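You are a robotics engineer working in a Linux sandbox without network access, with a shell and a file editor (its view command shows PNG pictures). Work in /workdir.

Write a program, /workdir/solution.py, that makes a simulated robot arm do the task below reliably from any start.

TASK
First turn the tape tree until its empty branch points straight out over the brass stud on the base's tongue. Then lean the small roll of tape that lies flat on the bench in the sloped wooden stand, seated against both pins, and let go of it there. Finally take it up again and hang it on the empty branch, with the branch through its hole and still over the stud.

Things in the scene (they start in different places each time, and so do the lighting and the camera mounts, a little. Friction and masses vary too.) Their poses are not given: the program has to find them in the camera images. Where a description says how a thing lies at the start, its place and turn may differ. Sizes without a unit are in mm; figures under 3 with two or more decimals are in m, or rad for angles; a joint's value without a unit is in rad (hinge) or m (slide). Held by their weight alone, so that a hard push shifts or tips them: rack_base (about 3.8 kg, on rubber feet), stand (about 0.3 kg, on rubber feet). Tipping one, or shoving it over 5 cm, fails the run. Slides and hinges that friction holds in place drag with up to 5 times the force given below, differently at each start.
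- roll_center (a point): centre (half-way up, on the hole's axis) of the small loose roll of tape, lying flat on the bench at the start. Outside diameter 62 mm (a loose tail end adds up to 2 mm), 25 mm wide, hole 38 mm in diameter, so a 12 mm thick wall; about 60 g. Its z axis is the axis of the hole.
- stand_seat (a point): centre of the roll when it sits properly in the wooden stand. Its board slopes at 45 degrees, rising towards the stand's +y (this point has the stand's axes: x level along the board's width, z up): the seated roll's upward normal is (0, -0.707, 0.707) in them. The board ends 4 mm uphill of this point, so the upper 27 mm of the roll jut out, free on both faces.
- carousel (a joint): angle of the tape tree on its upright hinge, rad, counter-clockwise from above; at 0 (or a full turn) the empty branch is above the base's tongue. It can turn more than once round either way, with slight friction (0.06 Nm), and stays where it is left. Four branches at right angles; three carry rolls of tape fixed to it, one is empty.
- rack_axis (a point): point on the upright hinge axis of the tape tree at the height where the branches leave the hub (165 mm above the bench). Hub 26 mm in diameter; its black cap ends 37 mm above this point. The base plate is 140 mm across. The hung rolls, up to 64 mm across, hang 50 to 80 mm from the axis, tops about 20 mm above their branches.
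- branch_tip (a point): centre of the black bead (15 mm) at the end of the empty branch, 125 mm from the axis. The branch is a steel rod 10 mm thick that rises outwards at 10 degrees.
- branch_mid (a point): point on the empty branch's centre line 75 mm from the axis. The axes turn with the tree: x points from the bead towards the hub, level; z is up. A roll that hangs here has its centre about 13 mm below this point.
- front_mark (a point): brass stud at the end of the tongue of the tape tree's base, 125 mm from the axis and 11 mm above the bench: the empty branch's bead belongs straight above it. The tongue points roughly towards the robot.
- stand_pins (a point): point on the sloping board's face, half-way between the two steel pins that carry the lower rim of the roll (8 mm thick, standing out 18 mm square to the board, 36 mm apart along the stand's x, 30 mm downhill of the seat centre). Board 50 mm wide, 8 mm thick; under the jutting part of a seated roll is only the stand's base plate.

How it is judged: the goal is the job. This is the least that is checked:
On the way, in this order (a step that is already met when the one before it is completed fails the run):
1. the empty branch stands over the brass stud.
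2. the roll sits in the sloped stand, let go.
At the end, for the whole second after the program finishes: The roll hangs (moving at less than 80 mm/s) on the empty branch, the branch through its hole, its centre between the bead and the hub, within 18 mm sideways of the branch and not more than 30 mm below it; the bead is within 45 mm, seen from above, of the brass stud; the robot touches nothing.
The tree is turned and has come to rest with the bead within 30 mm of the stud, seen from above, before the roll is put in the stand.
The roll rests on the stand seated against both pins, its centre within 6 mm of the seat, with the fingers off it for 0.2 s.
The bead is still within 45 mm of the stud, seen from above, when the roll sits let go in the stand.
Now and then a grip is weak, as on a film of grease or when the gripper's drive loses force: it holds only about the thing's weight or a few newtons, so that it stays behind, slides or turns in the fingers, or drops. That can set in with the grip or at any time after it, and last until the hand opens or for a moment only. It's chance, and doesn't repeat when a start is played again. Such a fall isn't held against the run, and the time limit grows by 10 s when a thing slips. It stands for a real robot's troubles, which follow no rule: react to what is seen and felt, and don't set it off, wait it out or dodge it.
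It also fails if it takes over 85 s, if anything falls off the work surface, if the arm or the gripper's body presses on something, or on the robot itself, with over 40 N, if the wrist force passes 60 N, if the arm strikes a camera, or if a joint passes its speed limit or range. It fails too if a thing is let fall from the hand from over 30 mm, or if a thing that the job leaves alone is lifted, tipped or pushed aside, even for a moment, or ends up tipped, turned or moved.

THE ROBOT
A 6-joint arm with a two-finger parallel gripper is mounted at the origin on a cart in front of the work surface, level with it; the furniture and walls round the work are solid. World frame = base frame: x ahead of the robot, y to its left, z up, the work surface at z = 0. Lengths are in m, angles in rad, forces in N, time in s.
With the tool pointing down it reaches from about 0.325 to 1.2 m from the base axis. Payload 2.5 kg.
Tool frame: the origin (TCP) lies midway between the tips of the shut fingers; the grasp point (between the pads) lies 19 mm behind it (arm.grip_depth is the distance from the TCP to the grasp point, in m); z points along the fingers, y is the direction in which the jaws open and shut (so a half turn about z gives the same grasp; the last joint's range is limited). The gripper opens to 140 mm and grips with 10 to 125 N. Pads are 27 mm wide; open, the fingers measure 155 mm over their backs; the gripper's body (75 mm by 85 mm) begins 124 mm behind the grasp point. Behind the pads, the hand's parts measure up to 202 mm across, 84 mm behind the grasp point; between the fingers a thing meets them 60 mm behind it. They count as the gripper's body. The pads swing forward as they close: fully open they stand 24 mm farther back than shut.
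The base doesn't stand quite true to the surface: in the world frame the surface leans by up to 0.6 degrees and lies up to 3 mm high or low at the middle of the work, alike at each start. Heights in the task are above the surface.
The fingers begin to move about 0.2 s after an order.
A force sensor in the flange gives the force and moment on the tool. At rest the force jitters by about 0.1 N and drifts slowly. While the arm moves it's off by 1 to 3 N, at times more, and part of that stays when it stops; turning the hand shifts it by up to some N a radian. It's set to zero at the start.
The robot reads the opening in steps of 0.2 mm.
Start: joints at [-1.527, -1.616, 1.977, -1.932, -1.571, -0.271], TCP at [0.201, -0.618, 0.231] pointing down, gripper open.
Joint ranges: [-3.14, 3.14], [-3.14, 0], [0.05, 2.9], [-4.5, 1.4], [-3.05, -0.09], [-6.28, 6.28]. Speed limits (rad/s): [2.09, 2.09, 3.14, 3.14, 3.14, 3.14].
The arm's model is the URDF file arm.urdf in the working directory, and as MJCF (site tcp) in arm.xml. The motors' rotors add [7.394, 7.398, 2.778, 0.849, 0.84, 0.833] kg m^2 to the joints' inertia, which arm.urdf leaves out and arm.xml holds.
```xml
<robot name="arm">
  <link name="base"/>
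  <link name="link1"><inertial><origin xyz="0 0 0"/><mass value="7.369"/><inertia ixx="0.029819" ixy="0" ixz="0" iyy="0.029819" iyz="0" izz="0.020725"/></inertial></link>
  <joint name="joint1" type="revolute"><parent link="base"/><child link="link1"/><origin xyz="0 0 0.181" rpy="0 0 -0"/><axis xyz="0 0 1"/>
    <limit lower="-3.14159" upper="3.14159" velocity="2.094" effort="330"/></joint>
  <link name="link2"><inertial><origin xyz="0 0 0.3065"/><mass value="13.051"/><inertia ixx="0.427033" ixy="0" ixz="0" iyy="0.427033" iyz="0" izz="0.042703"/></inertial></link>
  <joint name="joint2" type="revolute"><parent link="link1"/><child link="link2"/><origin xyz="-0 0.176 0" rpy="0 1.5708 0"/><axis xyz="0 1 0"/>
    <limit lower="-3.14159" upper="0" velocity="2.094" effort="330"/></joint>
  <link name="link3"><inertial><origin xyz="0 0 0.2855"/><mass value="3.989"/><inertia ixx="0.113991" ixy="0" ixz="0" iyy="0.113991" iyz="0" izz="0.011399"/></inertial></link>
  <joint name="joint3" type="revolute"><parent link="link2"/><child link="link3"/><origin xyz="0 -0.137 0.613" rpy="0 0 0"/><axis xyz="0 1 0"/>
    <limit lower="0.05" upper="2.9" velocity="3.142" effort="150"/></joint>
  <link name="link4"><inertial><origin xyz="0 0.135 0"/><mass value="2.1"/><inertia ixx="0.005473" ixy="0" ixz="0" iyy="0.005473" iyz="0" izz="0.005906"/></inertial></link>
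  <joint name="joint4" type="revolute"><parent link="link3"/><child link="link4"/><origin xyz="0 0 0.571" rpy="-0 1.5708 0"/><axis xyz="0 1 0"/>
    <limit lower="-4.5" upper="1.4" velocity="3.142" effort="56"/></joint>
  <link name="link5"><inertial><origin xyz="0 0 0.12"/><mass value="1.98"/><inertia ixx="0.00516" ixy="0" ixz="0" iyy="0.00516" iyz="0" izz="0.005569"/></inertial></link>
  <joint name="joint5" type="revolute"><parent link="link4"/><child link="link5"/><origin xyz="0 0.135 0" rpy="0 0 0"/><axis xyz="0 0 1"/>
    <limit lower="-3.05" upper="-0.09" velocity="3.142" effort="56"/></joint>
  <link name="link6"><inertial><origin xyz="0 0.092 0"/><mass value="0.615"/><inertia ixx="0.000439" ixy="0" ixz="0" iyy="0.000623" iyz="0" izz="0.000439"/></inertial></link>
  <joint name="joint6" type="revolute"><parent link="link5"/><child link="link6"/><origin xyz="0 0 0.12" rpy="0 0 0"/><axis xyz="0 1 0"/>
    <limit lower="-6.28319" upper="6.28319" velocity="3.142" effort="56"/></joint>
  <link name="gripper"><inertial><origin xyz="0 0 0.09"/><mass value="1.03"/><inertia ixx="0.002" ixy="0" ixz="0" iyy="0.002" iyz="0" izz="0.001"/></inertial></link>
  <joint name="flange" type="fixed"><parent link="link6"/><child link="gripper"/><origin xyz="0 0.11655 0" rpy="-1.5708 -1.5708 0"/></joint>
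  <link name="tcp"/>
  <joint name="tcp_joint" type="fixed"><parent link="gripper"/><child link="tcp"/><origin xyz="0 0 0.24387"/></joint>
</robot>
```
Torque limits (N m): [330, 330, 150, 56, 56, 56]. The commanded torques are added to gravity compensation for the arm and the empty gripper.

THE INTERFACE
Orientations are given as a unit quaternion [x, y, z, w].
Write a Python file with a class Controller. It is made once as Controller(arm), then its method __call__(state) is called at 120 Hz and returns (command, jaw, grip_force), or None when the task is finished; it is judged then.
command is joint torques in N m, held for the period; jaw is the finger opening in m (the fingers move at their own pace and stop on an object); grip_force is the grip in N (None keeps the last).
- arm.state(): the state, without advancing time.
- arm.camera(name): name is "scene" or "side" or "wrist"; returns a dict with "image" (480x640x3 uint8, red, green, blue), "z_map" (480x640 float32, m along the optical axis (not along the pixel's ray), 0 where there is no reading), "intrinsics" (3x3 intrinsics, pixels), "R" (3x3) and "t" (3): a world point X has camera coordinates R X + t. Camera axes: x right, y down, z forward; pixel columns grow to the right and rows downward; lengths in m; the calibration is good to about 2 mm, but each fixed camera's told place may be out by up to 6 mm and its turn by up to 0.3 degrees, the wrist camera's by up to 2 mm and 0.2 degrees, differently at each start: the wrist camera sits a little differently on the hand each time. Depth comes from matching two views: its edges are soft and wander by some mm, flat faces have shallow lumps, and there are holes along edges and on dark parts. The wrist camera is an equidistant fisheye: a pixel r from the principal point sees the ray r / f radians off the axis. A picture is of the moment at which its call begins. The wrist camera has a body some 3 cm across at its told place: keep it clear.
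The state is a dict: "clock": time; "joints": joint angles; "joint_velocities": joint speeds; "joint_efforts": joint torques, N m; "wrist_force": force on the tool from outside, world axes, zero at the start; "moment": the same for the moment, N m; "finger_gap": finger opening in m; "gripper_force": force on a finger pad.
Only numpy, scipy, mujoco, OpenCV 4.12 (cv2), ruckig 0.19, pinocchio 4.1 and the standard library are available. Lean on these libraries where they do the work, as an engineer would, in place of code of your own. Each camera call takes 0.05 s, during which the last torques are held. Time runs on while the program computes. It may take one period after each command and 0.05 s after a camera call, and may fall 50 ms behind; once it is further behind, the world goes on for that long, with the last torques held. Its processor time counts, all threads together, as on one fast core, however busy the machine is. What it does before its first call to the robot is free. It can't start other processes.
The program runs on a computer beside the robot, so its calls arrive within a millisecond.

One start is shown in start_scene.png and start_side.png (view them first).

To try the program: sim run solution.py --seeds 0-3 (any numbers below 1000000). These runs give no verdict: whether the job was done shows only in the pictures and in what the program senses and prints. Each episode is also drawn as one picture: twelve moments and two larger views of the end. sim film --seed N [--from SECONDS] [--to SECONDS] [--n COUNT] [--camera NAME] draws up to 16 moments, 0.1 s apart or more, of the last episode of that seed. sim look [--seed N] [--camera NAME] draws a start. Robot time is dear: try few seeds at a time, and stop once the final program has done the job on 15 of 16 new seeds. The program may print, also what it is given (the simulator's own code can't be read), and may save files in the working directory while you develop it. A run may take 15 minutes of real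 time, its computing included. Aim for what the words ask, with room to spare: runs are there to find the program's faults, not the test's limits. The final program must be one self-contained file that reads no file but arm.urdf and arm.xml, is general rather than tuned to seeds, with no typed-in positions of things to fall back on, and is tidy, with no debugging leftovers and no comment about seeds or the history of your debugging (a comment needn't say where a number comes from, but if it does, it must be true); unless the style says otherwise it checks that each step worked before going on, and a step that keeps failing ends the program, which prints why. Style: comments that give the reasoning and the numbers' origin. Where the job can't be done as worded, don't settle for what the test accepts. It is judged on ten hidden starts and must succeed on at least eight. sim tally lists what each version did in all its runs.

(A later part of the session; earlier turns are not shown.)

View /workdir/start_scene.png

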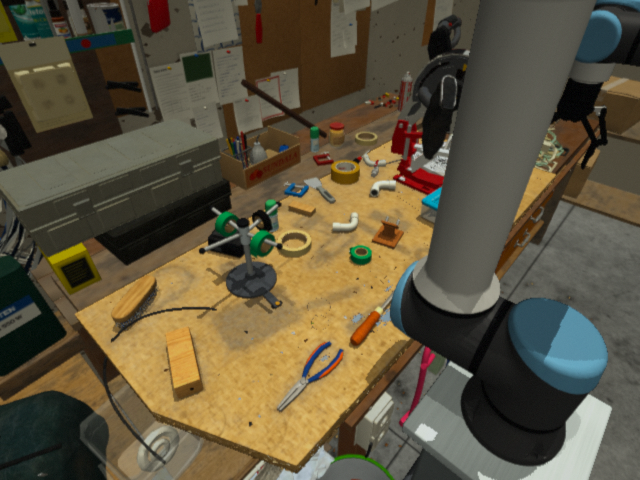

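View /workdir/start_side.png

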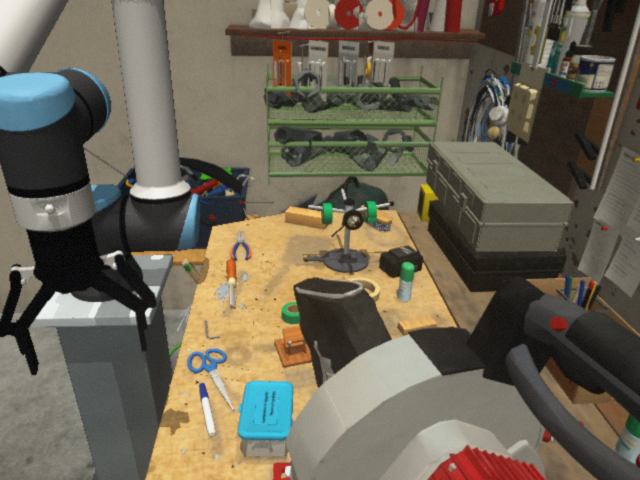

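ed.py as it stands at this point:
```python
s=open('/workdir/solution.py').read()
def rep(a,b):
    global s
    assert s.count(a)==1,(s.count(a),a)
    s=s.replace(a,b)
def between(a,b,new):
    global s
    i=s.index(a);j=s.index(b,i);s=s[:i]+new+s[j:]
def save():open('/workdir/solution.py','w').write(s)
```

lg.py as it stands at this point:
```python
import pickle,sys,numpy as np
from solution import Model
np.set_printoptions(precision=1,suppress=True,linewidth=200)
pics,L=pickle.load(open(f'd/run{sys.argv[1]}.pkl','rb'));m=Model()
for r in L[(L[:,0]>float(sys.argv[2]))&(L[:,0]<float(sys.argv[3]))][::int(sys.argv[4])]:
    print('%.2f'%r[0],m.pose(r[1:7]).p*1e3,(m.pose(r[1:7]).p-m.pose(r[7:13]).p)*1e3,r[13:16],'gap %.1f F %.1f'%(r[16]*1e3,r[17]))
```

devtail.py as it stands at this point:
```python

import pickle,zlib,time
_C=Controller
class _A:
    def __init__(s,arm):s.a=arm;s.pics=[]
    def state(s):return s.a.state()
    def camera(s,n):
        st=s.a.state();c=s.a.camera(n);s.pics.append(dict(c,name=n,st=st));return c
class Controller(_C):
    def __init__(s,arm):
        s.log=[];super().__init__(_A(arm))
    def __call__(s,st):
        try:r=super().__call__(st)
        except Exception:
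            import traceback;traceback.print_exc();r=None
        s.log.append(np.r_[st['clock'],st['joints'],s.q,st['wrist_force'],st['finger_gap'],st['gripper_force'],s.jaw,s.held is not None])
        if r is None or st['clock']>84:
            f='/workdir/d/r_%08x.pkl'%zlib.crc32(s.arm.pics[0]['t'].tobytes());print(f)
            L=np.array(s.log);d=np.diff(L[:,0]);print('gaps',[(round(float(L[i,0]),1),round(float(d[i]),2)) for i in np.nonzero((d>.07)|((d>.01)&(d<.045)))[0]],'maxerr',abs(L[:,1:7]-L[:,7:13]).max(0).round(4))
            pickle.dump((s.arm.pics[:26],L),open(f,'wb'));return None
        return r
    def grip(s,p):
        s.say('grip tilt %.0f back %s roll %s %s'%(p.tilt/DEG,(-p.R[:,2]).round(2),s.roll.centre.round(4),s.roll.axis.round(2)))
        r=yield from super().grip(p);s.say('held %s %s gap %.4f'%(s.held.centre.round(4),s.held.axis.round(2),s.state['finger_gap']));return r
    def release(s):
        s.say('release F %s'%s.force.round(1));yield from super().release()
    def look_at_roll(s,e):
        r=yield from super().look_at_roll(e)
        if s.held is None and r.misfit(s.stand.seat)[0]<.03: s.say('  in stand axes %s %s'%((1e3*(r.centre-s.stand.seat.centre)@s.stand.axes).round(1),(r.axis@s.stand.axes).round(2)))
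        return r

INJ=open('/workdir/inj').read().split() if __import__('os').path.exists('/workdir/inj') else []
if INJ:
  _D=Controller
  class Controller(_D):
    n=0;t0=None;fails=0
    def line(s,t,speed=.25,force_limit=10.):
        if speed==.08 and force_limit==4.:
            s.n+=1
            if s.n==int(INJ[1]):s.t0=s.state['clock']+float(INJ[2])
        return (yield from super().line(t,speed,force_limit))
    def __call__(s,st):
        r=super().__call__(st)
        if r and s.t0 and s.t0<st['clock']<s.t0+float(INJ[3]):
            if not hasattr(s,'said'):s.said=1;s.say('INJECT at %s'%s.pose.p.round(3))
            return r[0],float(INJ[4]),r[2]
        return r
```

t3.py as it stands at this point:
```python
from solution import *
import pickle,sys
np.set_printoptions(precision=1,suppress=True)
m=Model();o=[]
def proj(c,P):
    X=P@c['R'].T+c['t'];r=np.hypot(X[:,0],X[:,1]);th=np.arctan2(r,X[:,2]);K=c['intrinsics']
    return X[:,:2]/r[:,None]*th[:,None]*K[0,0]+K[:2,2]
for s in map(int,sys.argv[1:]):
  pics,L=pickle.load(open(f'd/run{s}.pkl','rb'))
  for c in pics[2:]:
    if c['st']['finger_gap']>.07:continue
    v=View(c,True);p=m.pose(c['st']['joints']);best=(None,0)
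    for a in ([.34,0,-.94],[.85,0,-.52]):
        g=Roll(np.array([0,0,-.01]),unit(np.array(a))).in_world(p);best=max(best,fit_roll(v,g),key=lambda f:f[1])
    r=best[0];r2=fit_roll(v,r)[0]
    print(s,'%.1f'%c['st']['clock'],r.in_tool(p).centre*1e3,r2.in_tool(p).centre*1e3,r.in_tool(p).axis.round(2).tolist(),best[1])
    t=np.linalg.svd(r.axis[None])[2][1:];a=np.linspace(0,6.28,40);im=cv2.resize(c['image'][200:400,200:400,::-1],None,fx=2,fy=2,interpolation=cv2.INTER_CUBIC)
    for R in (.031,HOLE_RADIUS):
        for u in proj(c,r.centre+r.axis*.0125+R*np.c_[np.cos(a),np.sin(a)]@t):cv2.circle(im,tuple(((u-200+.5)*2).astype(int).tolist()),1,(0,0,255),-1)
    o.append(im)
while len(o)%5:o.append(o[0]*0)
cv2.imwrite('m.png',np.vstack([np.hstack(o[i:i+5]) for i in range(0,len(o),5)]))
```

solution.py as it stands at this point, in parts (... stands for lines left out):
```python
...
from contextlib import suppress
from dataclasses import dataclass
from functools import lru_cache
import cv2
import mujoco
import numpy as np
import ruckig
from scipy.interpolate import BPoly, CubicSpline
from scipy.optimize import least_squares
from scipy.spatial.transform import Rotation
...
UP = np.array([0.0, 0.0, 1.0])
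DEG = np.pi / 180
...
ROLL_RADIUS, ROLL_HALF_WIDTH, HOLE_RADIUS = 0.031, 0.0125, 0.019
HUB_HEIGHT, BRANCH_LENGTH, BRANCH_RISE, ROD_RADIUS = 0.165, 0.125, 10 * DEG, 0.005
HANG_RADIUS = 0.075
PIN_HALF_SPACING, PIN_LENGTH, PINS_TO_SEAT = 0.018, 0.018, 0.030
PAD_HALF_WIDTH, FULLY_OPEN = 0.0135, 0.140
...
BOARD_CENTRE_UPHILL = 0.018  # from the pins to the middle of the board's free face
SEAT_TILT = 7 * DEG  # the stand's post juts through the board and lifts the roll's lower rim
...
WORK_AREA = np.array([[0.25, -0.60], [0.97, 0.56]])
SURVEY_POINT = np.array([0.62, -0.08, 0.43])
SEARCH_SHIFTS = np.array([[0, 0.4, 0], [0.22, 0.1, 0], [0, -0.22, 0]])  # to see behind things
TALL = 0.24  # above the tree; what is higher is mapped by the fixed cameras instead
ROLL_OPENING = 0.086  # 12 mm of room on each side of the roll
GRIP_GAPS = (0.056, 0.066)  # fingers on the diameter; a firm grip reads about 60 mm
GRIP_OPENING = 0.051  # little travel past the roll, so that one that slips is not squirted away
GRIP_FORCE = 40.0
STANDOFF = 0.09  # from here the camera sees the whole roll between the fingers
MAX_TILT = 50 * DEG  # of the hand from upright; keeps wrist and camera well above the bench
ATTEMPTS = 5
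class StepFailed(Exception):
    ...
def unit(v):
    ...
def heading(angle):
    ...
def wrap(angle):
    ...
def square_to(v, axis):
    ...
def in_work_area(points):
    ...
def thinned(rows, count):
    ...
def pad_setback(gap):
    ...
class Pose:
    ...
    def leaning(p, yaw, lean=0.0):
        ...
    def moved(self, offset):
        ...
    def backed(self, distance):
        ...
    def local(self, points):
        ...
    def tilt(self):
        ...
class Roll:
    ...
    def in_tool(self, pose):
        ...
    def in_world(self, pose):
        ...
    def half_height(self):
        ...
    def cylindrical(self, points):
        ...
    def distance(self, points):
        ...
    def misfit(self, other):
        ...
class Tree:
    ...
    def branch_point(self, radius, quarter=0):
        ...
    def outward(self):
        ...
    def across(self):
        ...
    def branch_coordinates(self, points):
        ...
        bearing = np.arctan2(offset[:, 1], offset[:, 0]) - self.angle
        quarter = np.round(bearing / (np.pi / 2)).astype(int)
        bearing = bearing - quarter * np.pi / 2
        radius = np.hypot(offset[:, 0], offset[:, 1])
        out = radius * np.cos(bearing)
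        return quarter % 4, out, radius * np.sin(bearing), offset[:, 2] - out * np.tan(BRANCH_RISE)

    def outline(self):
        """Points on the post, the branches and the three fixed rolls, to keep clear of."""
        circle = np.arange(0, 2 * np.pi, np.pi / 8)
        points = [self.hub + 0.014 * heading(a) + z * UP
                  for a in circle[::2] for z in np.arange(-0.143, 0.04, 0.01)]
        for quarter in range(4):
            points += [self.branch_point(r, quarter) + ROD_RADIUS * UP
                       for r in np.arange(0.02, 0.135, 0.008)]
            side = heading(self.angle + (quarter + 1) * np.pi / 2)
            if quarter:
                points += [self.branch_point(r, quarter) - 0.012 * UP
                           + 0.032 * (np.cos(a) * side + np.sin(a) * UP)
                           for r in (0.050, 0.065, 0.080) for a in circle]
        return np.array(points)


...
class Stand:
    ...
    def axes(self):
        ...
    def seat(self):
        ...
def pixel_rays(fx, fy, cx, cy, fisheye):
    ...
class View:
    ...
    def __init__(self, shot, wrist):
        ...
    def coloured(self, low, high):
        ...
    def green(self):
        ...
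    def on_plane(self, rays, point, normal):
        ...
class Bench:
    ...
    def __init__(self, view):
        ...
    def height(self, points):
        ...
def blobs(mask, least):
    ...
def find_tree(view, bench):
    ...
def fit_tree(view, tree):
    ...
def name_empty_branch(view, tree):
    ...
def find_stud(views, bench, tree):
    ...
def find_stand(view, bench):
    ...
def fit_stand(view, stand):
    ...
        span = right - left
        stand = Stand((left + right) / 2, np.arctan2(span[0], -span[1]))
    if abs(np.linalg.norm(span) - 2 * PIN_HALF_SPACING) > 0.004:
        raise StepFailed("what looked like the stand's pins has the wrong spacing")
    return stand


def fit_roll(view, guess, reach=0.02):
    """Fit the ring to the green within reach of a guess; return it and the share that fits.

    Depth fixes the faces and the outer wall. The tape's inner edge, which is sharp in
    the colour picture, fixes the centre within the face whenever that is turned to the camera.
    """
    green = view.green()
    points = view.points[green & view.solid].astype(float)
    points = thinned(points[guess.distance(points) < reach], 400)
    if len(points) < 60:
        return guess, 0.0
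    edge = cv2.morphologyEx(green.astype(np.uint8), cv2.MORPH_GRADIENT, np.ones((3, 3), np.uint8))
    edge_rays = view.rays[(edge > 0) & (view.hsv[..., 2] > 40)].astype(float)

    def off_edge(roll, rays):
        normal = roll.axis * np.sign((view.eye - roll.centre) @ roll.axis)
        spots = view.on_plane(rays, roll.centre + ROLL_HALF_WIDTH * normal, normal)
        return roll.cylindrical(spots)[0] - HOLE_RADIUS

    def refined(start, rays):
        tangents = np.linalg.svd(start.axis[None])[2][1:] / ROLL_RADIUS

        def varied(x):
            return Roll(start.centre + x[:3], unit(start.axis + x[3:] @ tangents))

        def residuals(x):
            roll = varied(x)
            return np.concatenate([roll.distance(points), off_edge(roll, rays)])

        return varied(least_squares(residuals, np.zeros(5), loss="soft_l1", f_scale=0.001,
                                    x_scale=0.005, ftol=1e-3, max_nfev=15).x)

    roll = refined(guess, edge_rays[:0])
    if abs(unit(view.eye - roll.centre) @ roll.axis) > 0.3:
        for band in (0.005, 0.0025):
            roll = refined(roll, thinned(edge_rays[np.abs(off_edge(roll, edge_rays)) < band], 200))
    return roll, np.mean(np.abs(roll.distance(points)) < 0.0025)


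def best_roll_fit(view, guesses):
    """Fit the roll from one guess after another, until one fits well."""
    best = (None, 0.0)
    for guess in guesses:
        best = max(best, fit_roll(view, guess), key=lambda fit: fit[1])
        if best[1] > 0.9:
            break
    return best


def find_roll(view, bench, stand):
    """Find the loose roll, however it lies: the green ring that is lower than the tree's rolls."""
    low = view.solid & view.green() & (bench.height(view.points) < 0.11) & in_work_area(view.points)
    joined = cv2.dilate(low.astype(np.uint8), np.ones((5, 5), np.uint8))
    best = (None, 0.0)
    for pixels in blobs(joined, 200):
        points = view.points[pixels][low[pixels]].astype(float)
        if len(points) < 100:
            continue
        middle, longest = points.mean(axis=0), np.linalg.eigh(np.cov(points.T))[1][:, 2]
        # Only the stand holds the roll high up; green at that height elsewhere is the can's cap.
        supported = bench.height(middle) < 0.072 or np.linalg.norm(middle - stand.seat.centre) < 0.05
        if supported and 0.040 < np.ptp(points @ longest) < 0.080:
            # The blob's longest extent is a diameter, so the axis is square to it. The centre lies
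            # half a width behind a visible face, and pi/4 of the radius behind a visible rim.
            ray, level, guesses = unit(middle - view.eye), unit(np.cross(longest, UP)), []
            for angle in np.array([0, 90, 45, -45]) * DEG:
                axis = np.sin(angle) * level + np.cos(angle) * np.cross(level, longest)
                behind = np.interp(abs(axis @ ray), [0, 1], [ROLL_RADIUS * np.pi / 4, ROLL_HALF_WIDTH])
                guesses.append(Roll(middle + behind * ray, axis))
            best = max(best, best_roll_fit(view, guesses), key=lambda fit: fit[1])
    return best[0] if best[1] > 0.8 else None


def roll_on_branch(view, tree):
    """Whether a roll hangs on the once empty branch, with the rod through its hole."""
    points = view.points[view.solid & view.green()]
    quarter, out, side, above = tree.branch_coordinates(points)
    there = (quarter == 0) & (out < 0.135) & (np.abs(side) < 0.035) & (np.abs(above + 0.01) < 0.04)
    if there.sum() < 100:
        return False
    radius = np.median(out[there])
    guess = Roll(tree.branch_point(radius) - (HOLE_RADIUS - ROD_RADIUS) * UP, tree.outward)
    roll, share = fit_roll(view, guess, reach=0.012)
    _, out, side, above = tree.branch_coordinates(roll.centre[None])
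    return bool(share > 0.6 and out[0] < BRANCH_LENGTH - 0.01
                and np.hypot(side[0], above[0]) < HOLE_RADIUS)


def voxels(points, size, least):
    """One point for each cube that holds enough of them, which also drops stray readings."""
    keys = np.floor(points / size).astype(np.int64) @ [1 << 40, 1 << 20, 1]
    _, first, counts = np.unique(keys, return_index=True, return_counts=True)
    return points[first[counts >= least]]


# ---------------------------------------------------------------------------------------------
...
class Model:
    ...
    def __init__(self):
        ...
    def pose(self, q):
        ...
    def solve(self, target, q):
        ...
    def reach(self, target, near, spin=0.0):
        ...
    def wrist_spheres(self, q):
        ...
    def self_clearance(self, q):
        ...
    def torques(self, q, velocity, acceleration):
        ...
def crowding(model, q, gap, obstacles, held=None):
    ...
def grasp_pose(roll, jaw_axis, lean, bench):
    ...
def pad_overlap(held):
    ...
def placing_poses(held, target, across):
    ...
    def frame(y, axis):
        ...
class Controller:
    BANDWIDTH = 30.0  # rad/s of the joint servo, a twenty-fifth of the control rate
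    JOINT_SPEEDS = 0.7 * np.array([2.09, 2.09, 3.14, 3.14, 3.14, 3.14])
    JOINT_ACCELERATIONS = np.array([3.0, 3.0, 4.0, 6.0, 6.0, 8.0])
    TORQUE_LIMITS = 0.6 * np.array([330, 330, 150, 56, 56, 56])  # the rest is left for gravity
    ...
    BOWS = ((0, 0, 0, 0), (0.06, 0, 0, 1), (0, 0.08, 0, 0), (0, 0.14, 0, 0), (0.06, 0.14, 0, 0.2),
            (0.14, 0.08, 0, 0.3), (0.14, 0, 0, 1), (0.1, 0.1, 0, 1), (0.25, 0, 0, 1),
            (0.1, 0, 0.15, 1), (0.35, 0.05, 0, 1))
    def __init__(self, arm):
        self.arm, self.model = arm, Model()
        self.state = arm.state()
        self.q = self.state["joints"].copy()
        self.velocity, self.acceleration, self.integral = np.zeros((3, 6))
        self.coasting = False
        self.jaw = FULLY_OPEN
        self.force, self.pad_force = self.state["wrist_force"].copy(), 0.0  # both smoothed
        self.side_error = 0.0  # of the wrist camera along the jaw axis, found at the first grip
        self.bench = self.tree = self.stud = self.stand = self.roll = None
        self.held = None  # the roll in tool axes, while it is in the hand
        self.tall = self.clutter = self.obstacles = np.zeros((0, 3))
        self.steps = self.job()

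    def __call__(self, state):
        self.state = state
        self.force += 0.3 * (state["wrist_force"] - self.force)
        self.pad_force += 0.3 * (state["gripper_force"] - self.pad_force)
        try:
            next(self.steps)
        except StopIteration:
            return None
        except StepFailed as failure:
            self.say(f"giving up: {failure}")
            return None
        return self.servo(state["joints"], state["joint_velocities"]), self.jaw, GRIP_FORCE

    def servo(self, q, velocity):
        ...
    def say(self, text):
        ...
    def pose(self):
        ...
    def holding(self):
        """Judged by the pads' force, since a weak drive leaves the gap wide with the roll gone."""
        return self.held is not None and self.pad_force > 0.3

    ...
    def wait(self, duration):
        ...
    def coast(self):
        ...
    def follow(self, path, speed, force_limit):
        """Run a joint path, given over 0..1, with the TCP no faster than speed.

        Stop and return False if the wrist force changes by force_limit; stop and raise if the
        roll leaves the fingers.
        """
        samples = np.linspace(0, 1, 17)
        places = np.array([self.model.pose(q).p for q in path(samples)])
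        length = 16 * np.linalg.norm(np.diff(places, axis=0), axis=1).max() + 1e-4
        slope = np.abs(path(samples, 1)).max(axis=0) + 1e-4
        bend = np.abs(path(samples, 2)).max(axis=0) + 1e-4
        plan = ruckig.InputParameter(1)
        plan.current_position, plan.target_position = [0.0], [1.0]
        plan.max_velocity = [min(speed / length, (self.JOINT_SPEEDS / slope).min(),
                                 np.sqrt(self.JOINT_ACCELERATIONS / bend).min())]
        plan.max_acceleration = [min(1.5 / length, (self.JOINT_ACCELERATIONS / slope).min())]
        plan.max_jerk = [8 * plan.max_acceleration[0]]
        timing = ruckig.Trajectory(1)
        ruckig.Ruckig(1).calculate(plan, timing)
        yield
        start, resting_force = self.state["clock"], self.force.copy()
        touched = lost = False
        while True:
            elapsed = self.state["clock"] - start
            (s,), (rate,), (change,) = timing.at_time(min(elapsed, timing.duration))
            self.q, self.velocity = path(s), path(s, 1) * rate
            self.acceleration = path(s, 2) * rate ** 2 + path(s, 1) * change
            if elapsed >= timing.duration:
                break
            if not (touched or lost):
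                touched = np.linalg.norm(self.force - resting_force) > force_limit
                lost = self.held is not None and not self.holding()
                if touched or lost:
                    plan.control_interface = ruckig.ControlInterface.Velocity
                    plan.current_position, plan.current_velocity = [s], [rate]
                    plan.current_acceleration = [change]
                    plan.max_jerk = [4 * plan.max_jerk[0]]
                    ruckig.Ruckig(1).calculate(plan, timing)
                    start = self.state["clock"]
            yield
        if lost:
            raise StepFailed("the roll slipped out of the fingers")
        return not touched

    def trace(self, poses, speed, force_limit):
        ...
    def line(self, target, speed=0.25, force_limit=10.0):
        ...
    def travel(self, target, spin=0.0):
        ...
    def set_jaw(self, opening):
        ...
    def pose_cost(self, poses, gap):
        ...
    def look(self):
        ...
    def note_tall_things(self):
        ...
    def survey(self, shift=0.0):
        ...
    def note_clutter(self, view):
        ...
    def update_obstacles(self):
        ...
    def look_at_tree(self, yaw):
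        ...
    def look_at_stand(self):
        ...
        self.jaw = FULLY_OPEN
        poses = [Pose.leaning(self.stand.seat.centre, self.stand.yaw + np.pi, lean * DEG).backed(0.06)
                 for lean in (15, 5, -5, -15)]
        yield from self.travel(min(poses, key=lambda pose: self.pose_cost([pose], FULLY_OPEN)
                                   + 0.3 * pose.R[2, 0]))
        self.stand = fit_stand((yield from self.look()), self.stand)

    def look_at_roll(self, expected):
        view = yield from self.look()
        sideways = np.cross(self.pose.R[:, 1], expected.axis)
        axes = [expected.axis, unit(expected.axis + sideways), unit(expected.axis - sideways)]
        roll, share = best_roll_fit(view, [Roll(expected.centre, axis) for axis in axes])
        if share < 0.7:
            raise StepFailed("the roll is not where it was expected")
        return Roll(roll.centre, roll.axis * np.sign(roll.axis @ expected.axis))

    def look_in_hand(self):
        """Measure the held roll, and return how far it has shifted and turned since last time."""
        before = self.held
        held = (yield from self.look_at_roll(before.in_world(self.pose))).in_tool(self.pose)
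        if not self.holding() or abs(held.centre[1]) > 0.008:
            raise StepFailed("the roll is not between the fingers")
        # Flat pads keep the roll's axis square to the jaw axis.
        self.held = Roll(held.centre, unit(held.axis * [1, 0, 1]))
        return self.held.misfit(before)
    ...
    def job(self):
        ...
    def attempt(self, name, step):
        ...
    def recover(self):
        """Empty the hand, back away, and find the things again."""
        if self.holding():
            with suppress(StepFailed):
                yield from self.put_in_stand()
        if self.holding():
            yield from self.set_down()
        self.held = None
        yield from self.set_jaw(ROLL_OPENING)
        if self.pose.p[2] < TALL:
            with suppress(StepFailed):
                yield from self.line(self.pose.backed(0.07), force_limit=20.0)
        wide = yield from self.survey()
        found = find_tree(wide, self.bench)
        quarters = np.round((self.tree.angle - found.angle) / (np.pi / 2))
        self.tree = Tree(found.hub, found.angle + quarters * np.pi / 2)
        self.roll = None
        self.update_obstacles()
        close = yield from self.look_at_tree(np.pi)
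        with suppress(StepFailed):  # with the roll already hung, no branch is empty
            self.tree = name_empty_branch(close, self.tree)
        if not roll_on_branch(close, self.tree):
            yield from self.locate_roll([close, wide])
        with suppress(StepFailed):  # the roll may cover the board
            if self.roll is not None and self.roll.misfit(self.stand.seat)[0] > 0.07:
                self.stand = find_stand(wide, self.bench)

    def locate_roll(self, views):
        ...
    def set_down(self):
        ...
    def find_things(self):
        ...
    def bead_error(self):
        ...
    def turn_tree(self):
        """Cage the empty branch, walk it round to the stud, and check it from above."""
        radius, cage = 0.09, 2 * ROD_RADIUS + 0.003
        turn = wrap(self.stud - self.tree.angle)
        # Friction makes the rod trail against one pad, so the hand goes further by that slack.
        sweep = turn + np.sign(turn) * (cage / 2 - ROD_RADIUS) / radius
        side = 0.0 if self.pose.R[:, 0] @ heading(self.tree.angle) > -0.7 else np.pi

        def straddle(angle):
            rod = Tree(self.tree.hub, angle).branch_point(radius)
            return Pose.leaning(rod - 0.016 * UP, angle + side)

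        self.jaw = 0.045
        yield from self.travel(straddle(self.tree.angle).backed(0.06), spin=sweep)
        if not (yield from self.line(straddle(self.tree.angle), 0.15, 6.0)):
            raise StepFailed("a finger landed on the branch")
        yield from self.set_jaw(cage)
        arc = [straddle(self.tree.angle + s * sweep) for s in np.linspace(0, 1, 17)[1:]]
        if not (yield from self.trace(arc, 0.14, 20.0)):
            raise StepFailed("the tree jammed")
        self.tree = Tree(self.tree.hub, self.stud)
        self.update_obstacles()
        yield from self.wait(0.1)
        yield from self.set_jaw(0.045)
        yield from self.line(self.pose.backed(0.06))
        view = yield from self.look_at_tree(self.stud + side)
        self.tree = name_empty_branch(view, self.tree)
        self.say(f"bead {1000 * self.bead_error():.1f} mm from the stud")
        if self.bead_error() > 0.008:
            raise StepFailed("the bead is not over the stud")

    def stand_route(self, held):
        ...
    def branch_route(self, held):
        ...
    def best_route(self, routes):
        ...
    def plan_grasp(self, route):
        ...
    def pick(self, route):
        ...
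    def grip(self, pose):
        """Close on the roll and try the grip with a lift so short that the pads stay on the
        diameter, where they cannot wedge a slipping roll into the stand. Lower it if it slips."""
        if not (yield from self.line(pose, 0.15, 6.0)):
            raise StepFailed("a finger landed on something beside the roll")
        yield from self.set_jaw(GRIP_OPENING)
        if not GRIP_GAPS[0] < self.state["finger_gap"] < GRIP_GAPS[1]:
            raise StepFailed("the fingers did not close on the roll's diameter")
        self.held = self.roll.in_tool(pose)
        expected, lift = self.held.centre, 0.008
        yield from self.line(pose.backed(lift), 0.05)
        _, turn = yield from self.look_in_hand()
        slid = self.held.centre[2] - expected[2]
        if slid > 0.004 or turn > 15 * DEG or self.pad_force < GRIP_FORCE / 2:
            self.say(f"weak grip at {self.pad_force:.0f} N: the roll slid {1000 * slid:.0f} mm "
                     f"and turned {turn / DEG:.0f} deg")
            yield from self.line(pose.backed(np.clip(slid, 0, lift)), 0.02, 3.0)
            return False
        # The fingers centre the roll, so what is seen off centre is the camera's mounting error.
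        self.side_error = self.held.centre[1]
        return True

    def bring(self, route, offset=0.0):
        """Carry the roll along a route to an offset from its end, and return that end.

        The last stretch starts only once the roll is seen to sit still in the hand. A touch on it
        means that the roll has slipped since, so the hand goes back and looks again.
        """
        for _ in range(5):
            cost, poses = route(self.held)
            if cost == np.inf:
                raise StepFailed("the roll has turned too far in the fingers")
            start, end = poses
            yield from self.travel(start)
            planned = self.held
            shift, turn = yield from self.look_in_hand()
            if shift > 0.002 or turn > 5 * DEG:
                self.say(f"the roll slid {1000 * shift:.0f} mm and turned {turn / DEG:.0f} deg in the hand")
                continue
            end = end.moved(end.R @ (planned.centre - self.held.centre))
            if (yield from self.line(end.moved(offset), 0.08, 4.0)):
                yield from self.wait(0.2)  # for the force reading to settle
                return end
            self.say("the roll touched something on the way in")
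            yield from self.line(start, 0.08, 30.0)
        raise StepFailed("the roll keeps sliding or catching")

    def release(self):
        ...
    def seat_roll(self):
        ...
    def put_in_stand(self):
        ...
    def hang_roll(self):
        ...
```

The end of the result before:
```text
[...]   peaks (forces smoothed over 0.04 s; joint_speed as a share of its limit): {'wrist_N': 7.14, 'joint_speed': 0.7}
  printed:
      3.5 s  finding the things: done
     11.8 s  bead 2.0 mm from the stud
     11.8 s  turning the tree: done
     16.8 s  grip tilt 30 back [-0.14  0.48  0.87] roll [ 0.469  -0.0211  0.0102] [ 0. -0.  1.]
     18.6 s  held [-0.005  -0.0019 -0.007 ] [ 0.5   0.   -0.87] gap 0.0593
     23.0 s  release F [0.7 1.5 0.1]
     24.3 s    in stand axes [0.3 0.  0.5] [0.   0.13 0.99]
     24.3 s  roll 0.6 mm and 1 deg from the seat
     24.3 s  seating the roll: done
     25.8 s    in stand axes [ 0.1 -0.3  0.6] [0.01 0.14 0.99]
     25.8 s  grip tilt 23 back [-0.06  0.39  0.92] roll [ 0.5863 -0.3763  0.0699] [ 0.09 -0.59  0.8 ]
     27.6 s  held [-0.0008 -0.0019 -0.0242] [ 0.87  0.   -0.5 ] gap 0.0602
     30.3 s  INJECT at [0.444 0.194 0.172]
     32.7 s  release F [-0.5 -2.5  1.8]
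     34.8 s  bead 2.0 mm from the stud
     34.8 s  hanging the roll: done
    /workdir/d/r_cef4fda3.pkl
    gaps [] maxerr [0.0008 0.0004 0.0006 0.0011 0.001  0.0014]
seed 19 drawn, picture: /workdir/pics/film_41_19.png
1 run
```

```bash
cd /workdir; python3 - <<'E'
from ed import *
rep('''        self.force, self.pad_force = self.state["wrist_force"].copy(), 0.0  # both smoothed
''','''        self.force = self.state["wrist_force"].copy()  # smoothed
        self.last_felt = -np.inf  # when the pads last pressed on anything
''')
rep('''        self.pad_force += 0.3 * (state["gripper_force"] - self.pad_force)
''','''        if state["gripper_force"] > 0.3:
            self.last_felt = state["clock"]
''')
rep('''        """Judged by the pads' force, since a weak drive leaves the gap wide with the roll gone."""
        return self.held is not None and self.pad_force > 0.3
''','''        """Judged by the pads' force, since a weak drive can leave the gap wide with the roll gone.
        A moment without force is not yet a loss: the fingers may catch the roll again."""
        return self.held is not None and self.state["clock"] - self.last_felt < 0.3
''')
rep('''        slid = self.held.centre[2] - expected[2]
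''','''        slid, force = self.held.centre[2] - expected[2], self.state["gripper_force"]
''')
rep("or self.pad_force < GRIP","or force < GRIP")
rep("{self.pad_force:.0f}","{force:.0f}")
rep('''        means that the roll has slipped since, so the hand goes back and looks again.
''','''        means that the roll has slipped since, so the hand puts it back on its line and retreats.
''')
rep('''            yield from self.line(start, 0.08, 30.0)
''','''            planned = self.held
            yield from self.line(self.pose.moved(0.004 * unit(start.p - end.p)), 0.03, 30.0)
            yield from self.look_in_hand()
            slip = end.R @ (self.held.centre - planned.centre)
            yield from self.line(self.pose.moved(-slip), 0.03)
            yield from self.line(start.moved(-slip), 0.08)
''')
rep('''        if self.holding():
            with suppress''','''        if self.holding() and self.tree.pierces(self.held.in_world(self.pose)):
            self.held = None  # the rod will carry it
        if self.holding():
            with suppress''')
rep('''    def outline(self):''','''    def pierces(self, roll):
        """Whether the empty branch runs through the roll's hole, with the bead beyond its centre."""
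        quarter, out, side, above = (value[0] for value in self.branch_coordinates(roll.centre[None]))
        return quarter == 0 and out < BRANCH_LENGTH - 0.01 and np.hypot(side, above) < HOLE_RADIUS

    def outline(self):''')
between("    _, out, side, above = tree.branch_coordinates(roll.centre[None])\n    return bool","\n\ndef voxels","    return share > 0.6 and tree.pierces(roll)\n")
save()
E
echo "drop 2 0.7 0.2 .066" > inj; ./go 16; echo "drop 2 0.05 0.075 .064" > inj; ./go 20;  echo "drop 1 0.0 0.065 .064" > inj; ./go 21; rm inj
```

```text
seed 16: ran (31.21 s)
  peaks (forces smoothed over 0.04 s; joint_speed as a share of its limit): {'wrist_N': 7.77, 'joint_speed': 0.7}
  printed:
      3.5 s  finding the things: done
      9.4 s  bead 0.9 mm from the stud
      9.4 s  turning the tree: done
     13.0 s  grip tilt 20 back [-0.26  0.21  0.94] roll [ 0.5051 -0.1565  0.0105] [ 0. -0.  1.]
     14.9 s  held [-0.0028 -0.001  -0.0076] [ 0.34 -0.   -0.94] gap 0.0592
     18.5 s  release F [-1.1  1.2  0.1]
     19.8 s    in stand axes [-0.7 -0.6  0.7] [0.01 0.13 0.99]
     19.8 s  roll 1.1 mm and 1 deg from the seat
     19.8 s  seating the roll: done
     21.4 s    in stand axes [-0.7 -0.6 -0.4] [0.   0.13 0.99]
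     21.4 s  grip tilt 23 back [-0.17  0.35  0.92] roll [ 0.5805 -0.3063  0.0708] [ 0.26 -0.55  0.8 ]
     23.2 s  held [-0.0005 -0.001  -0.0241] [ 0.87  0.   -0.49] gap 0.0600
     26.6 s  INJECT at [0.523 0.19  0.165]
     27.7 s  release F [-1.8  4.8  6. ]
     29.9 s  bead 1.7 mm from the stud
     29.9 s  hanging the roll: done
    /workdir/d/r_1e601c89.pkl
    gaps [] maxerr [0.0005 0.0005 0.0008 0.0013 0.0005 0.0015]
seed 16 drawn, picture: /workdir/pics/film_42_16.png
1 run
seed 20: ran (51.41 s, 0.11 s of it while the program computed)
  peaks (forces smoothed over 0.04 s; joint_speed as a share of its limit): {'wrist_N': 11.66, 'joint_speed': 0.7}
  printed:
      3.5 s  finding the things: done
     10.0 s  bead 1.2 mm from the stud
     10.0 s  turning the tree: done
     13.5 s  grip tilt 20 back [-0.16  0.3   0.94] roll [ 0.4718 -0.1553  0.0114] [ 0. -0.  1.]
     15.4 s  held [-0.0028 -0.0006 -0.0072] [ 0.34 -0.   -0.94] gap 0.0593
     18.9 s  release F [0.7 0.8 2. ]
     20.2 s    in stand axes [0.1 0.3 0.6] [0.   0.13 0.99]
     20.2 s  roll 0.7 mm and 0 deg from the seat
     20.2 s  seating the roll: done
     21.7 s    in stand axes [ 0.2  0.6 -0.3] [0.   0.13 0.99]
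     21.7 s  grip tilt 23 back [-0.05  0.38  0.92] roll [ 0.4663 -0.3478  0.0718] [ 0.07 -0.6   0.79]
     23.5 s  held [-0.0003 -0.0007 -0.0242] [ 0.87 -0.   -0.5 ] gap 0.0602
     25.9 s  INJECT at [0.436 0.141 0.174]
     26.4 s  the roll touched something on the way in
     28.8 s  the roll slid 2 mm and turned 0 deg in the hand
     29.9 s  the roll touched something on the way in
     30.3 s  hanging the roll: the roll is not where it was expected
     35.0 s  hanging the roll: no clear way for the hand
     41.7 s  grip tilt 19 back [-0.32 -0.01  0.95] roll [0.4579 0.2311 0.0313] [-1.   -0.04  0.02]
     43.6 s  held [ 0.0003 -0.0009 -0.0254] [ 0.94  0.   -0.33] gap 0.0599
     48.0 s  release F [ 4.6 -3.8  3. ]
     50.0 s  bead 1.1 mm from the stud
     50.0 s  hanging the roll: done
    /workdir/d/r_88a2b95d.pkl
    gaps [] maxerr [0.0006 0.0004 0.0008 0.0024 0.001  0.0014]
seed 20 drawn, picture: /workdir/pics/film_43_20.png
1 run
seed 21: stopped at 23.44 s: the force at the wrist passed 60 N (23.44 s)
  peaks (forces smoothed over 0.04 s; joint_speed as a share of its limit): {'wrist_N': 61.84, 'joint_speed': 0.7}
  printed:
      3.5 s  finding the things: done
      8.7 s  bead 0.5 mm from the stud
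      8.7 s  turning the tree: done
     12.2 s  grip tilt 10 back [-0.05  0.16  0.99] roll [ 0.5374 -0.1099  0.0106] [ 0. -0.  1.]
     14.0 s  held [-0.0012 -0.0005 -0.0094] [ 0.17 -0.   -0.98] gap 0.0595
     16.0 s  INJECT at [ 0.449 -0.235  0.102]
     16.5 s  the roll touched something on the way in
     18.3 s  the roll touched something on the way in
     20.0 s  the roll touched something on the way in
     21.7 s  the roll touched something on the way in
seed 21 drawn, picture: /workdir/pics/film_44_21.png
1 run
```

```bash
cd /workdir; sim film --seed 21 --from 15.9 --to 23.4 --n 16 --camera wrist;  sim film --seed 20 --from 25.8 --to 35.5 --n 16 --camera wrist; python3 lg.py 20 25.8 31 12
```

```text
picture: /workdir/pics/part_3_21.png
picture: /workdir/pics/part_4_20.png
25.81 [436.  141.3 174.3] [-0.1  0.2  0.1] [ 4.2 -4.6  0.4] gap 60.2 F 40.3
25.91 [436.8 141.2 174.2] [-0.  0.  0.] [ 3.1 -4.8  1. ] gap 60.2 F 40.3
26.01 [442.5 141.3 173.1] [ 0. -0. -0.] [ 3.7 -4.2  0.4] gap 60.2 F 40.3
26.11 [450.4 141.4 171.8] [ 0. -0.  0.] [ 3.6 -4.5  1.5] gap 63.5 F 0.0
26.21 [458.2 141.6 170.3] [-0.1 -0.  -0.1] [ 3.5 -4.3  0.6] gap 58.1 F 41.6
26.31 [466.1 141.8 169. ] [-0.  0. -0.] [ 4.2 -3.9  1.2] gap 58.1 F 41.6
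26.41 [471.3 141.9 166.9] [-1. -0. -1.] [-6.5 -4.5  1.9] gap 58.1 F 42.5
26.51 [471.5 141.9 167.1] [-0.9 -0.  -0.8] [-6.9 -4.6  0.9] gap 58.1 F 42.4
26.61 [469.8 141.9 168.2] [-0.2  0.1 -0.1] [ 1.9 -4.3  0.1] gap 58.1 F 42.1
26.71 [469.2 141.9 169.1] [0.6 0.  0.6] [ 3.4 -3.8  1.2] gap 58.1 F 42.0
26.81 [469.1 141.8 169. ] [0.4 0.  0.4] [ 4.  -4.1  0.6] gap 58.1 F 42.0
26.96 [468.9 141.8 169.2] [ 0.3 -0.   0.3] [ 3.5 -4.1 -1. ] gap 58.1 F 42.0
27.06 [468.6 141.8 171.9] [ 0.1 -0.   0.1] [ 4.2 -3.6 -0. ] gap 58.1 F 42.0
27.16 [468.5 141.9 174.8] [0. 0. 0.] [ 4.5 -4.  -0. ] gap 58.1 F 42.0
27.26 [468.4 141.8 177.8] [0. 0. 0.] [ 4.4 -4.4  0.5] gap 58.1 F 42.0
27.36 [468.3 141.8 180.3] [ 0.  -0.   0.1] [ 4.4 -4.1  1.3] gap 58.1 F 42.0
27.46 [468.2 141.8 180.4] [ 0. -0. -0.] [ 5.2 -3.9  0.3] gap 58.1 F 42.0
27.56 [464.2 141.7 181.1] [-0.  0. -0.] [ 5.3 -3.7  0.3] gap 58.1 F 42.0
27.66 [456.6 141.6 182.4] [-0. -0.  0.] [ 4.2 -3.7  0.3] gap 58.1 F 42.0
27.76 [448.7 141.4 183.8] [ 0. -0.  0.] [ 4.  -4.2  0.2] gap 58.1 F 42.0
27.86 [440.9 141.2 185.2] [-0.  0. -0.] [ 4.3 -3.9  0.8] gap 58.1 F 42.0
27.96 [436.1 141.1 186. ] [0. 0. 0.] [ 3.4 -4.5  0.6] gap 58.1 F 42.0
28.06 [435.8 141.1 186.1] [ 0. -0. -0.] [ 4.7 -4.   0.2] gap 58.1 F 42.0
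28.16 [435.7 141.1 186. ] [-0.  0. -0.] [ 3.4 -4.   0.4] gap 58.1 F 42.0
28.26 [435.5 141.1 185.5] [ 0. -0.  0.] [ 4.5 -4.2  0.7] gap 58.1 F 42.0
28.36 [434.8 141.1 185. ] [ 0. -0.  0.] [ 6.  -4.1  0.3] gap 58.1 F 42.0
28.46 [434.2 141.1 185. ] [ 0. -0.  0.] [ 6.3 -3.6  0.5] gap 58.1 F 42.0
28.56 [433.9 141.2 185. ] [-0.  0. -0.] [ 4.9 -3.5  0.1] gap 58.1 F 42.0
28.66 [434.  141.1 185. ] [-0.  0. -0.] [ 5.  -3.6  0. ] gap 58.1 F 42.0
28.81 [434.  141.2 185. ] [-0.1 -0.  -0. ] [ 4.7 -4.2 -0. ] gap 58.1 F 42.0
28.91 [434.6 142.8 185.5] [0. 0. 0.] [ 5.  -3.5 -0.2] gap 58.1 F 42.0
29.01 [434.7 143.  185.5] [ 0. -0.  0.] [ 4.8 -4.2  0.3] gap 58.1 F 42.0
29.16 [434.7 143.  185.6] [ 0. -0.  0.] [ 4.4 -4.   0.2] gap 58.1 F 42.0
29.26 [436.6 143.  185.2] [-0.  0.  0.] [ 3.2 -4.   0.1] gap 58.1 F 42.0
29.36 [443.8 143.2 183.9] [ 0. -0. -0.] [ 4.1 -3.6  0.1] gap 58.1 F 42.0
29.46 [451.6 143.3 182.6] [-0. -0.  0.] [ 3.9 -4.4  0.2] gap 58.1 F 42.0
29.56 [459.5 143.5 181.2] [-0. -0.  0.] [ 4.7 -4.5  0. ] gap 58.1 F 42.0
29.66 [467.4 143.7 179.8] [-0. -0. -0.] [ 4.1 -4.4 -0.4] gap 58.1 F 42.0
29.76 [475.4 143.8 178.7] [ 0.2 -0.   0.3] [ 2.4 -4.2  8.9] gap 58.1 F 42.9
29.86 [478.7 143.8 178.9] [ 0.8 -0.1  0.9] [ 6.6 -4.7  7.1] gap 58.1 F 42.6
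29.96 [477.4 143.8 178.9] [ 0.8 -0.1  0.7] [ 6.6 -4.6  6.6] gap 58.1 F 42.6
30.06 [473.7 143.9 178.3] [-0.4  0.  -0.3] [ 0.8 -4.5  5.4] gap 58.1 F 42.5
30.16 [473.5 143.9 178.4] [-0.4  0.  -0.3] [ 0.9 -4.6  6.2] gap 58.1 F 42.7
30.36 [473.6 143.9 178.7] [-0.3  0.   0.1] [ 2.4 -4.1  5.9] gap 58.1 F 42.6
30.46 [473.9 143.9 178.6] [-0.1  0.  -0. ] [ 1.1 -4.6  6.2] gap 58.1 F 42.7
30.56 [474.  143.9 178.6] [ 0.  0. -0.] [ 2.1 -4.5  6.3] gap 58.1 F 42.7
30.66 [474.  143.9 178.7] [ 0.1 -0.   0. ] [ 1.9 -4.3  5.9] gap 58.1 F 42.7
30.76 [473.8 144.  178.9] [ 0.1 -0.1  0.1] [ 4.5 -5.9  4.1] gap 58.1 F 42.5
30.86 [471.7 145.1 179.5] [-0.2 -0.  -0.3] [ 5.3 -4.4 -0.3] gap 58.1 F 42.0
30.96 [467.3 147.  181.9] [-0.3  0.1 -0.4] [ 5.2 -4.1 -0.8] gap 58.1 F 42.0
```

View /workdir/pics/part_3_21.png

View /workdir/pics/part_4_20.png

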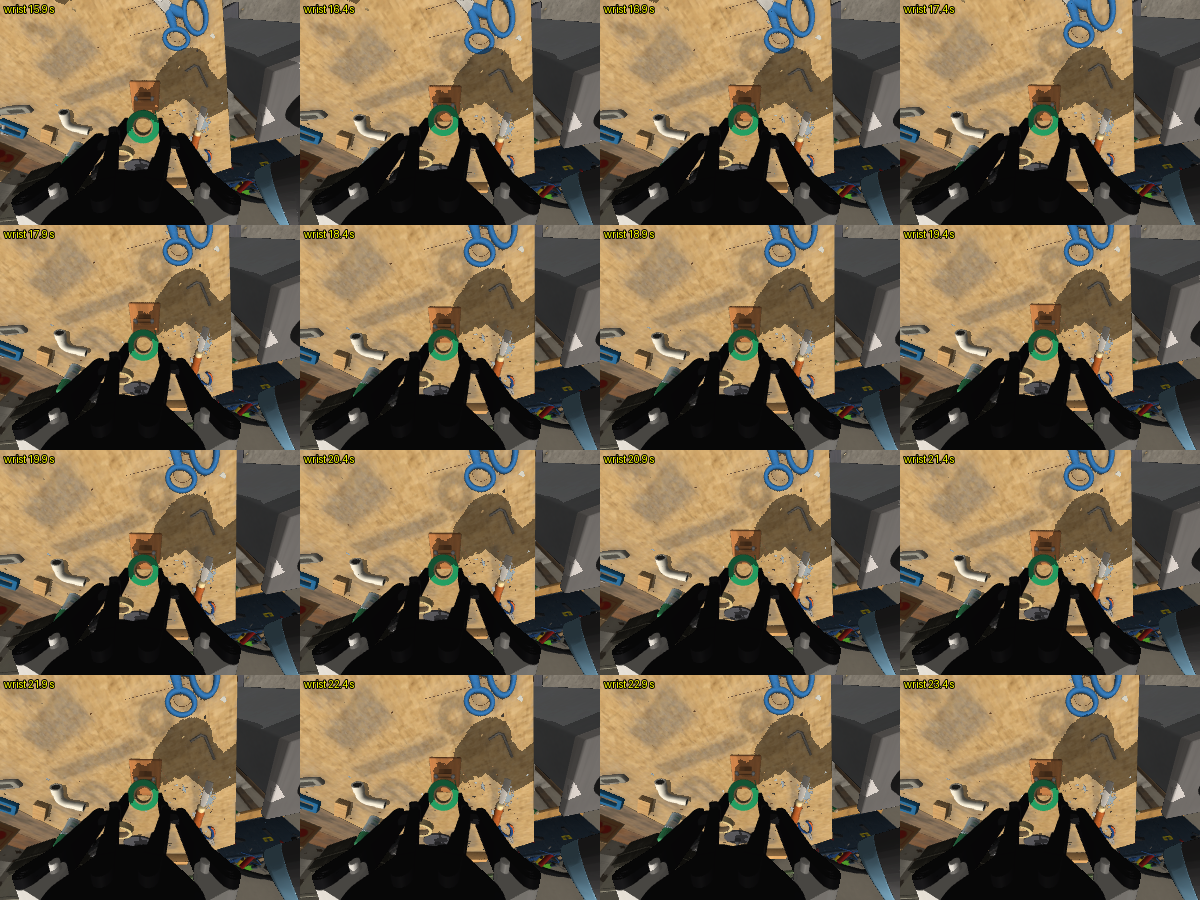

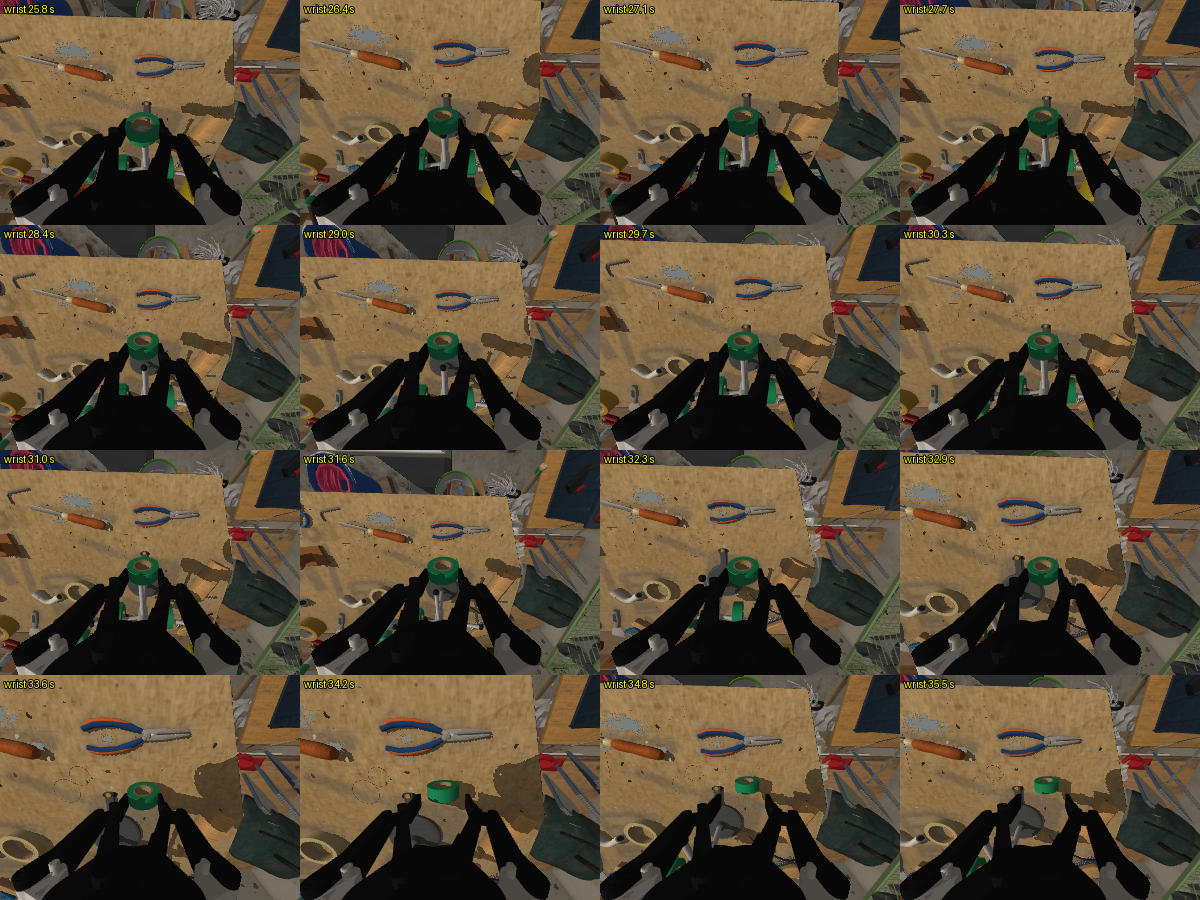

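```bash
cd /workdir; python3 - <<'E'
from ed import *
between("def fit_roll(","    edge = cv2",'''def green_near(view, roll, reach):
    points = view.points[view.green() & view.solid].astype(float)
    return points[roll.distance(points) < reach]


def roll_behind(view, points, axis):
    """A first guess at the roll with this axis that shows these points. Its centre lies half a
    width behind a visible face, and pi/4 of the radius behind a visible rim."""
    middle = points.mean(axis=0)
    ray = unit(middle - view.eye)
    behind = np.interp(abs(axis @ ray), [0, 1], [ROLL_RADIUS * np.pi / 4, ROLL_HALF_WIDTH])
    return Roll(middle + behind * ray, axis)


def fit_roll(view, points, guess):
    """Fit the ring to green points, starting from a guess; return it and the share that fits.

    Depth fixes the faces and the outer wall. The tape's inner edge, which is sharp in the colour
    picture, fixes the centre within the face whenever that is turned to the camera.
    """
    green, points = view.green(), thinned(points, 400)
''')
rep('''    return roll, np.mean(np.abs(roll.distance(points)) < 0.0025)
''','''    # A point only counts if it lies on a side that faces the camera, not on the ring's back.
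    in_front = roll.distance(points + 0.006 * unit(view.eye - points)) > -0.002
    return roll, np.mean(in_front & (np.abs(roll.distance(points)) < 0.0025))
''')
rep("def best_roll_fit(view, guesses)","def best_roll_fit(view, points, guesses)")
rep("fit_roll(view, guess), key","fit_roll(view, points, guess), key")
between("            # The blob's longest extent","    return best[0] if",'''            # The blob's longest extent is a diameter, so the axis is square to it.
            level = unit(np.cross(longest, UP))
            guesses = [roll_behind(view, points, np.sin(a) * level + np.cos(a) * np.cross(level, longest))
                       for a in np.array([0, 90, 45, -45]) * DEG]
            best = max(best, best_roll_fit(view, points, guesses), key=lambda fit: fit[1])
''')
rep("fit_roll(view, guess, reach=0.012)","fit_roll(view, points[there].astype(float), guess)")
between("    def look_at_roll(","        return Roll(roll.centre, roll.axis * np.sign",'''    def look_at_roll(self, expected):
        """Measure the roll from close by; it may have slid, or turned about the jaw axis."""
        view = yield from self.look()
        points = green_near(view, expected, 0.035)
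        if len(points) < 100:
            raise StepFailed("the roll is not where it was expected")
        sideways = np.cross(self.pose.R[:, 1], expected.axis)
        guesses = [roll_behind(view, points, np.cos(a) * expected.axis + np.sin(a) * sideways)
                   for a in np.array([0, 45, -45, 90]) * DEG]
        roll, share = best_roll_fit(view, points, [expected, *guesses])
        if share < 0.8:
            raise StepFailed("cannot make out how the roll lies")
''')
rep("np.sign(roll.axis @ expected.axis))","np.copysign(1, roll.axis @ expected.axis))")
rep('''                    plan.max_jerk = [4 * plan.max_jerk[0]]
''','''                    if touched:  # the servo is stiff, some 10 N a millimetre, so brake hard
                        plan.max_acceleration = [3 * plan.max_acceleration[0]]
                        plan.max_jerk = [15 * plan.max_jerk[0]]
''')
rep("self.line(end.moved(offset), 0.08, 4.0)","self.line(end.moved(offset), 0.05, 4.0)")
rep("self.line(pose, 0.15, 6.0)","self.line(pose, 0.08, 6.0)")
rep("self.line(straddle(self.tree.angle), 0.15, 6.0)","self.line(straddle(self.tree.angle), 0.08, 6.0)")
rep("sideways = np.cross(self.pose.R[:, 1], expected.axis)","sideways = unit(np.cross(self.pose.R[:, 1], expected.axis))")
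save()
E
sed -i 's/speed==.08 and/speed==.05 and/' devtail.py
cat > t8.py <<'E'
from solution import *
import pickle,sys,time
np.set_printoptions(precision=2,suppress=True)
m=Model()
for s in (20,14,16,11):
  pics,L=pickle.load(open(f'd/run{s}.pkl','rb'));v=View(pics[2],True);b=Bench(v);st=find_stand(v,b);tree=find_tree(v,b)
  for c in pics[2:]:
    v=View(c,True);p=m.pose(c['st']['joints'])
    if c['st']['finger_gap']>.1:
        r=find_roll(v,b,st);print(s,'%.1f'%c['st']['clock'],'find',r and (r.centre*1e3,r.axis));continue
    if c['st']['finger_gap']>.07:continue
    for a,z in (([.34,0,-.94],-.03),([.87,0,-.5],-.024)):
        e=Roll(np.array([0,0,z]),unit(np.array(a))).in_world(p);pts=green_near(v,e,.035);sw=np.cross(p.R[:,1],e.axis);t=time.time()
        r,sh=best_roll_fit(v,pts,[e]+[roll_behind(v,pts,np.cos(a)*e.axis+np.sin(a)*sw) for a in np.array([0,45,-45,90])*DEG])
        print(s,'%.1f'%c['st']['clock'],r.in_tool(p).centre*1e3,r.in_tool(p).axis,'%.2f %.0fms'%(sh,1e3*(time.time()-t)),end=' | ')
    print()
  t=fit_tree(v,tree) if p.p[2]>.25 else None
  if t:print([roll_on_branch(v,Tree(t.hub,t.angle+k*np.pi/2)) for k in range(4)])
E
python3 t8.py
```

```text
20 2.2 find (array([ 473.09, -157.69,   12.06]), array([ 0., -0.,  1.]))
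20 3.4 find (array([ 473.23, -156.94,   11.89]), array([-0.  ,  0.01,  1.  ]))
20 10.0 find (array([ 473.04, -156.66,   11.75]), array([-0.,  0.,  1.]))
20 11.9 find (array([ 472.15, -156.64,   12.17]), array([ 0.01, -0.02,  1.  ]))
20 15.3 [-2.68 -0.63 -7.2 ] [ 0.34 -0.   -0.94] 1.00 17ms | 20 15.3 [-2.68 -0.63 -7.2 ] [ 0.34 -0.   -0.94] 1.00 24ms | 
20 17.4 [-2.74 -0.45 -7.16] [ 0.34 -0.   -0.94] 1.00 18ms | 20 17.4 [-2.74 -0.45 -7.16] [ 0.34 -0.   -0.94] 1.00 26ms | 
20 23.4 [ -0.25  -0.72 -24.2 ] [ 0.87 -0.   -0.5 ] 1.00 19ms | 20 23.4 [ -0.25  -0.72 -24.2 ] [ 0.87 -0.   -0.5 ] 1.00 7ms | 
20 25.8 [ -0.16  -0.81 -24.15] [ 0.86  0.   -0.51] 1.00 27ms | 20 25.8 [ -0.16  -0.81 -24.15] [ 0.86  0.   -0.51] 1.00 7ms | 
20 26.8 [ 8.58 -0.74 -1.47] [-0.92  0.    0.39] 1.00 39ms | 20 26.8 [ 8.58 -0.74 -1.47] [ 0.92 -0.   -0.39] 1.00 17ms | 
20 28.7 [ 8.55 -0.81 -1.36] [-0.92  0.    0.38] 1.00 40ms | 20 28.7 [ 8.55 -0.81 -1.36] [ 0.92 -0.   -0.38] 1.00 17ms | 
20 29.1 [ 8.57 -0.75 -1.54] [ 0.92 -0.   -0.38] 1.00 16ms | 20 29.1 [ 8.57 -0.75 -1.54] [ 0.92 -0.   -0.38] 1.00 17ms | 
20 30.2 [ 8.43 -0.67 -1.5 ] [-0.94  0.    0.35] 1.00 45ms | 20 30.2 [ 8.43 -0.67 -1.5 ] [ 0.94 -0.   -0.35] 1.00 20ms | 
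20 37.6 find None
20 38.9 find (array([459.04, 227.68,  30.97]), array([1.  , 0.03, 0.02]))
20 43.6 [  0.22  -0.93 -25.43] [-0.94 -0.01  0.33] 1.00 44ms | 20 43.6 [  0.22  -0.93 -25.43] [ 0.94  0.01 -0.33] 1.00 8ms | 
20 45.2 [  0.24  -0.84 -25.4 ] [-0.94 -0.01  0.33] 1.00 43ms | 20 45.2 [  0.24  -0.84 -25.4 ] [ 0.94  0.01 -0.33] 1.00 8ms | 
20 50.0 find None
Traceback (most recent call last):
  File "/workdir/t8.py", line 17, in <module>
    t=fit_tree(v,tree) if p.p[2]>.25 else None
      ~~~~~~~~^^^^^^^^
  File "/workdir/solution.py", line 321, in fit_tree
    raise StepFailed("the tree's branches are not where they were expected")
solution.StepFailed: the tree's branches are not where they were expected
```

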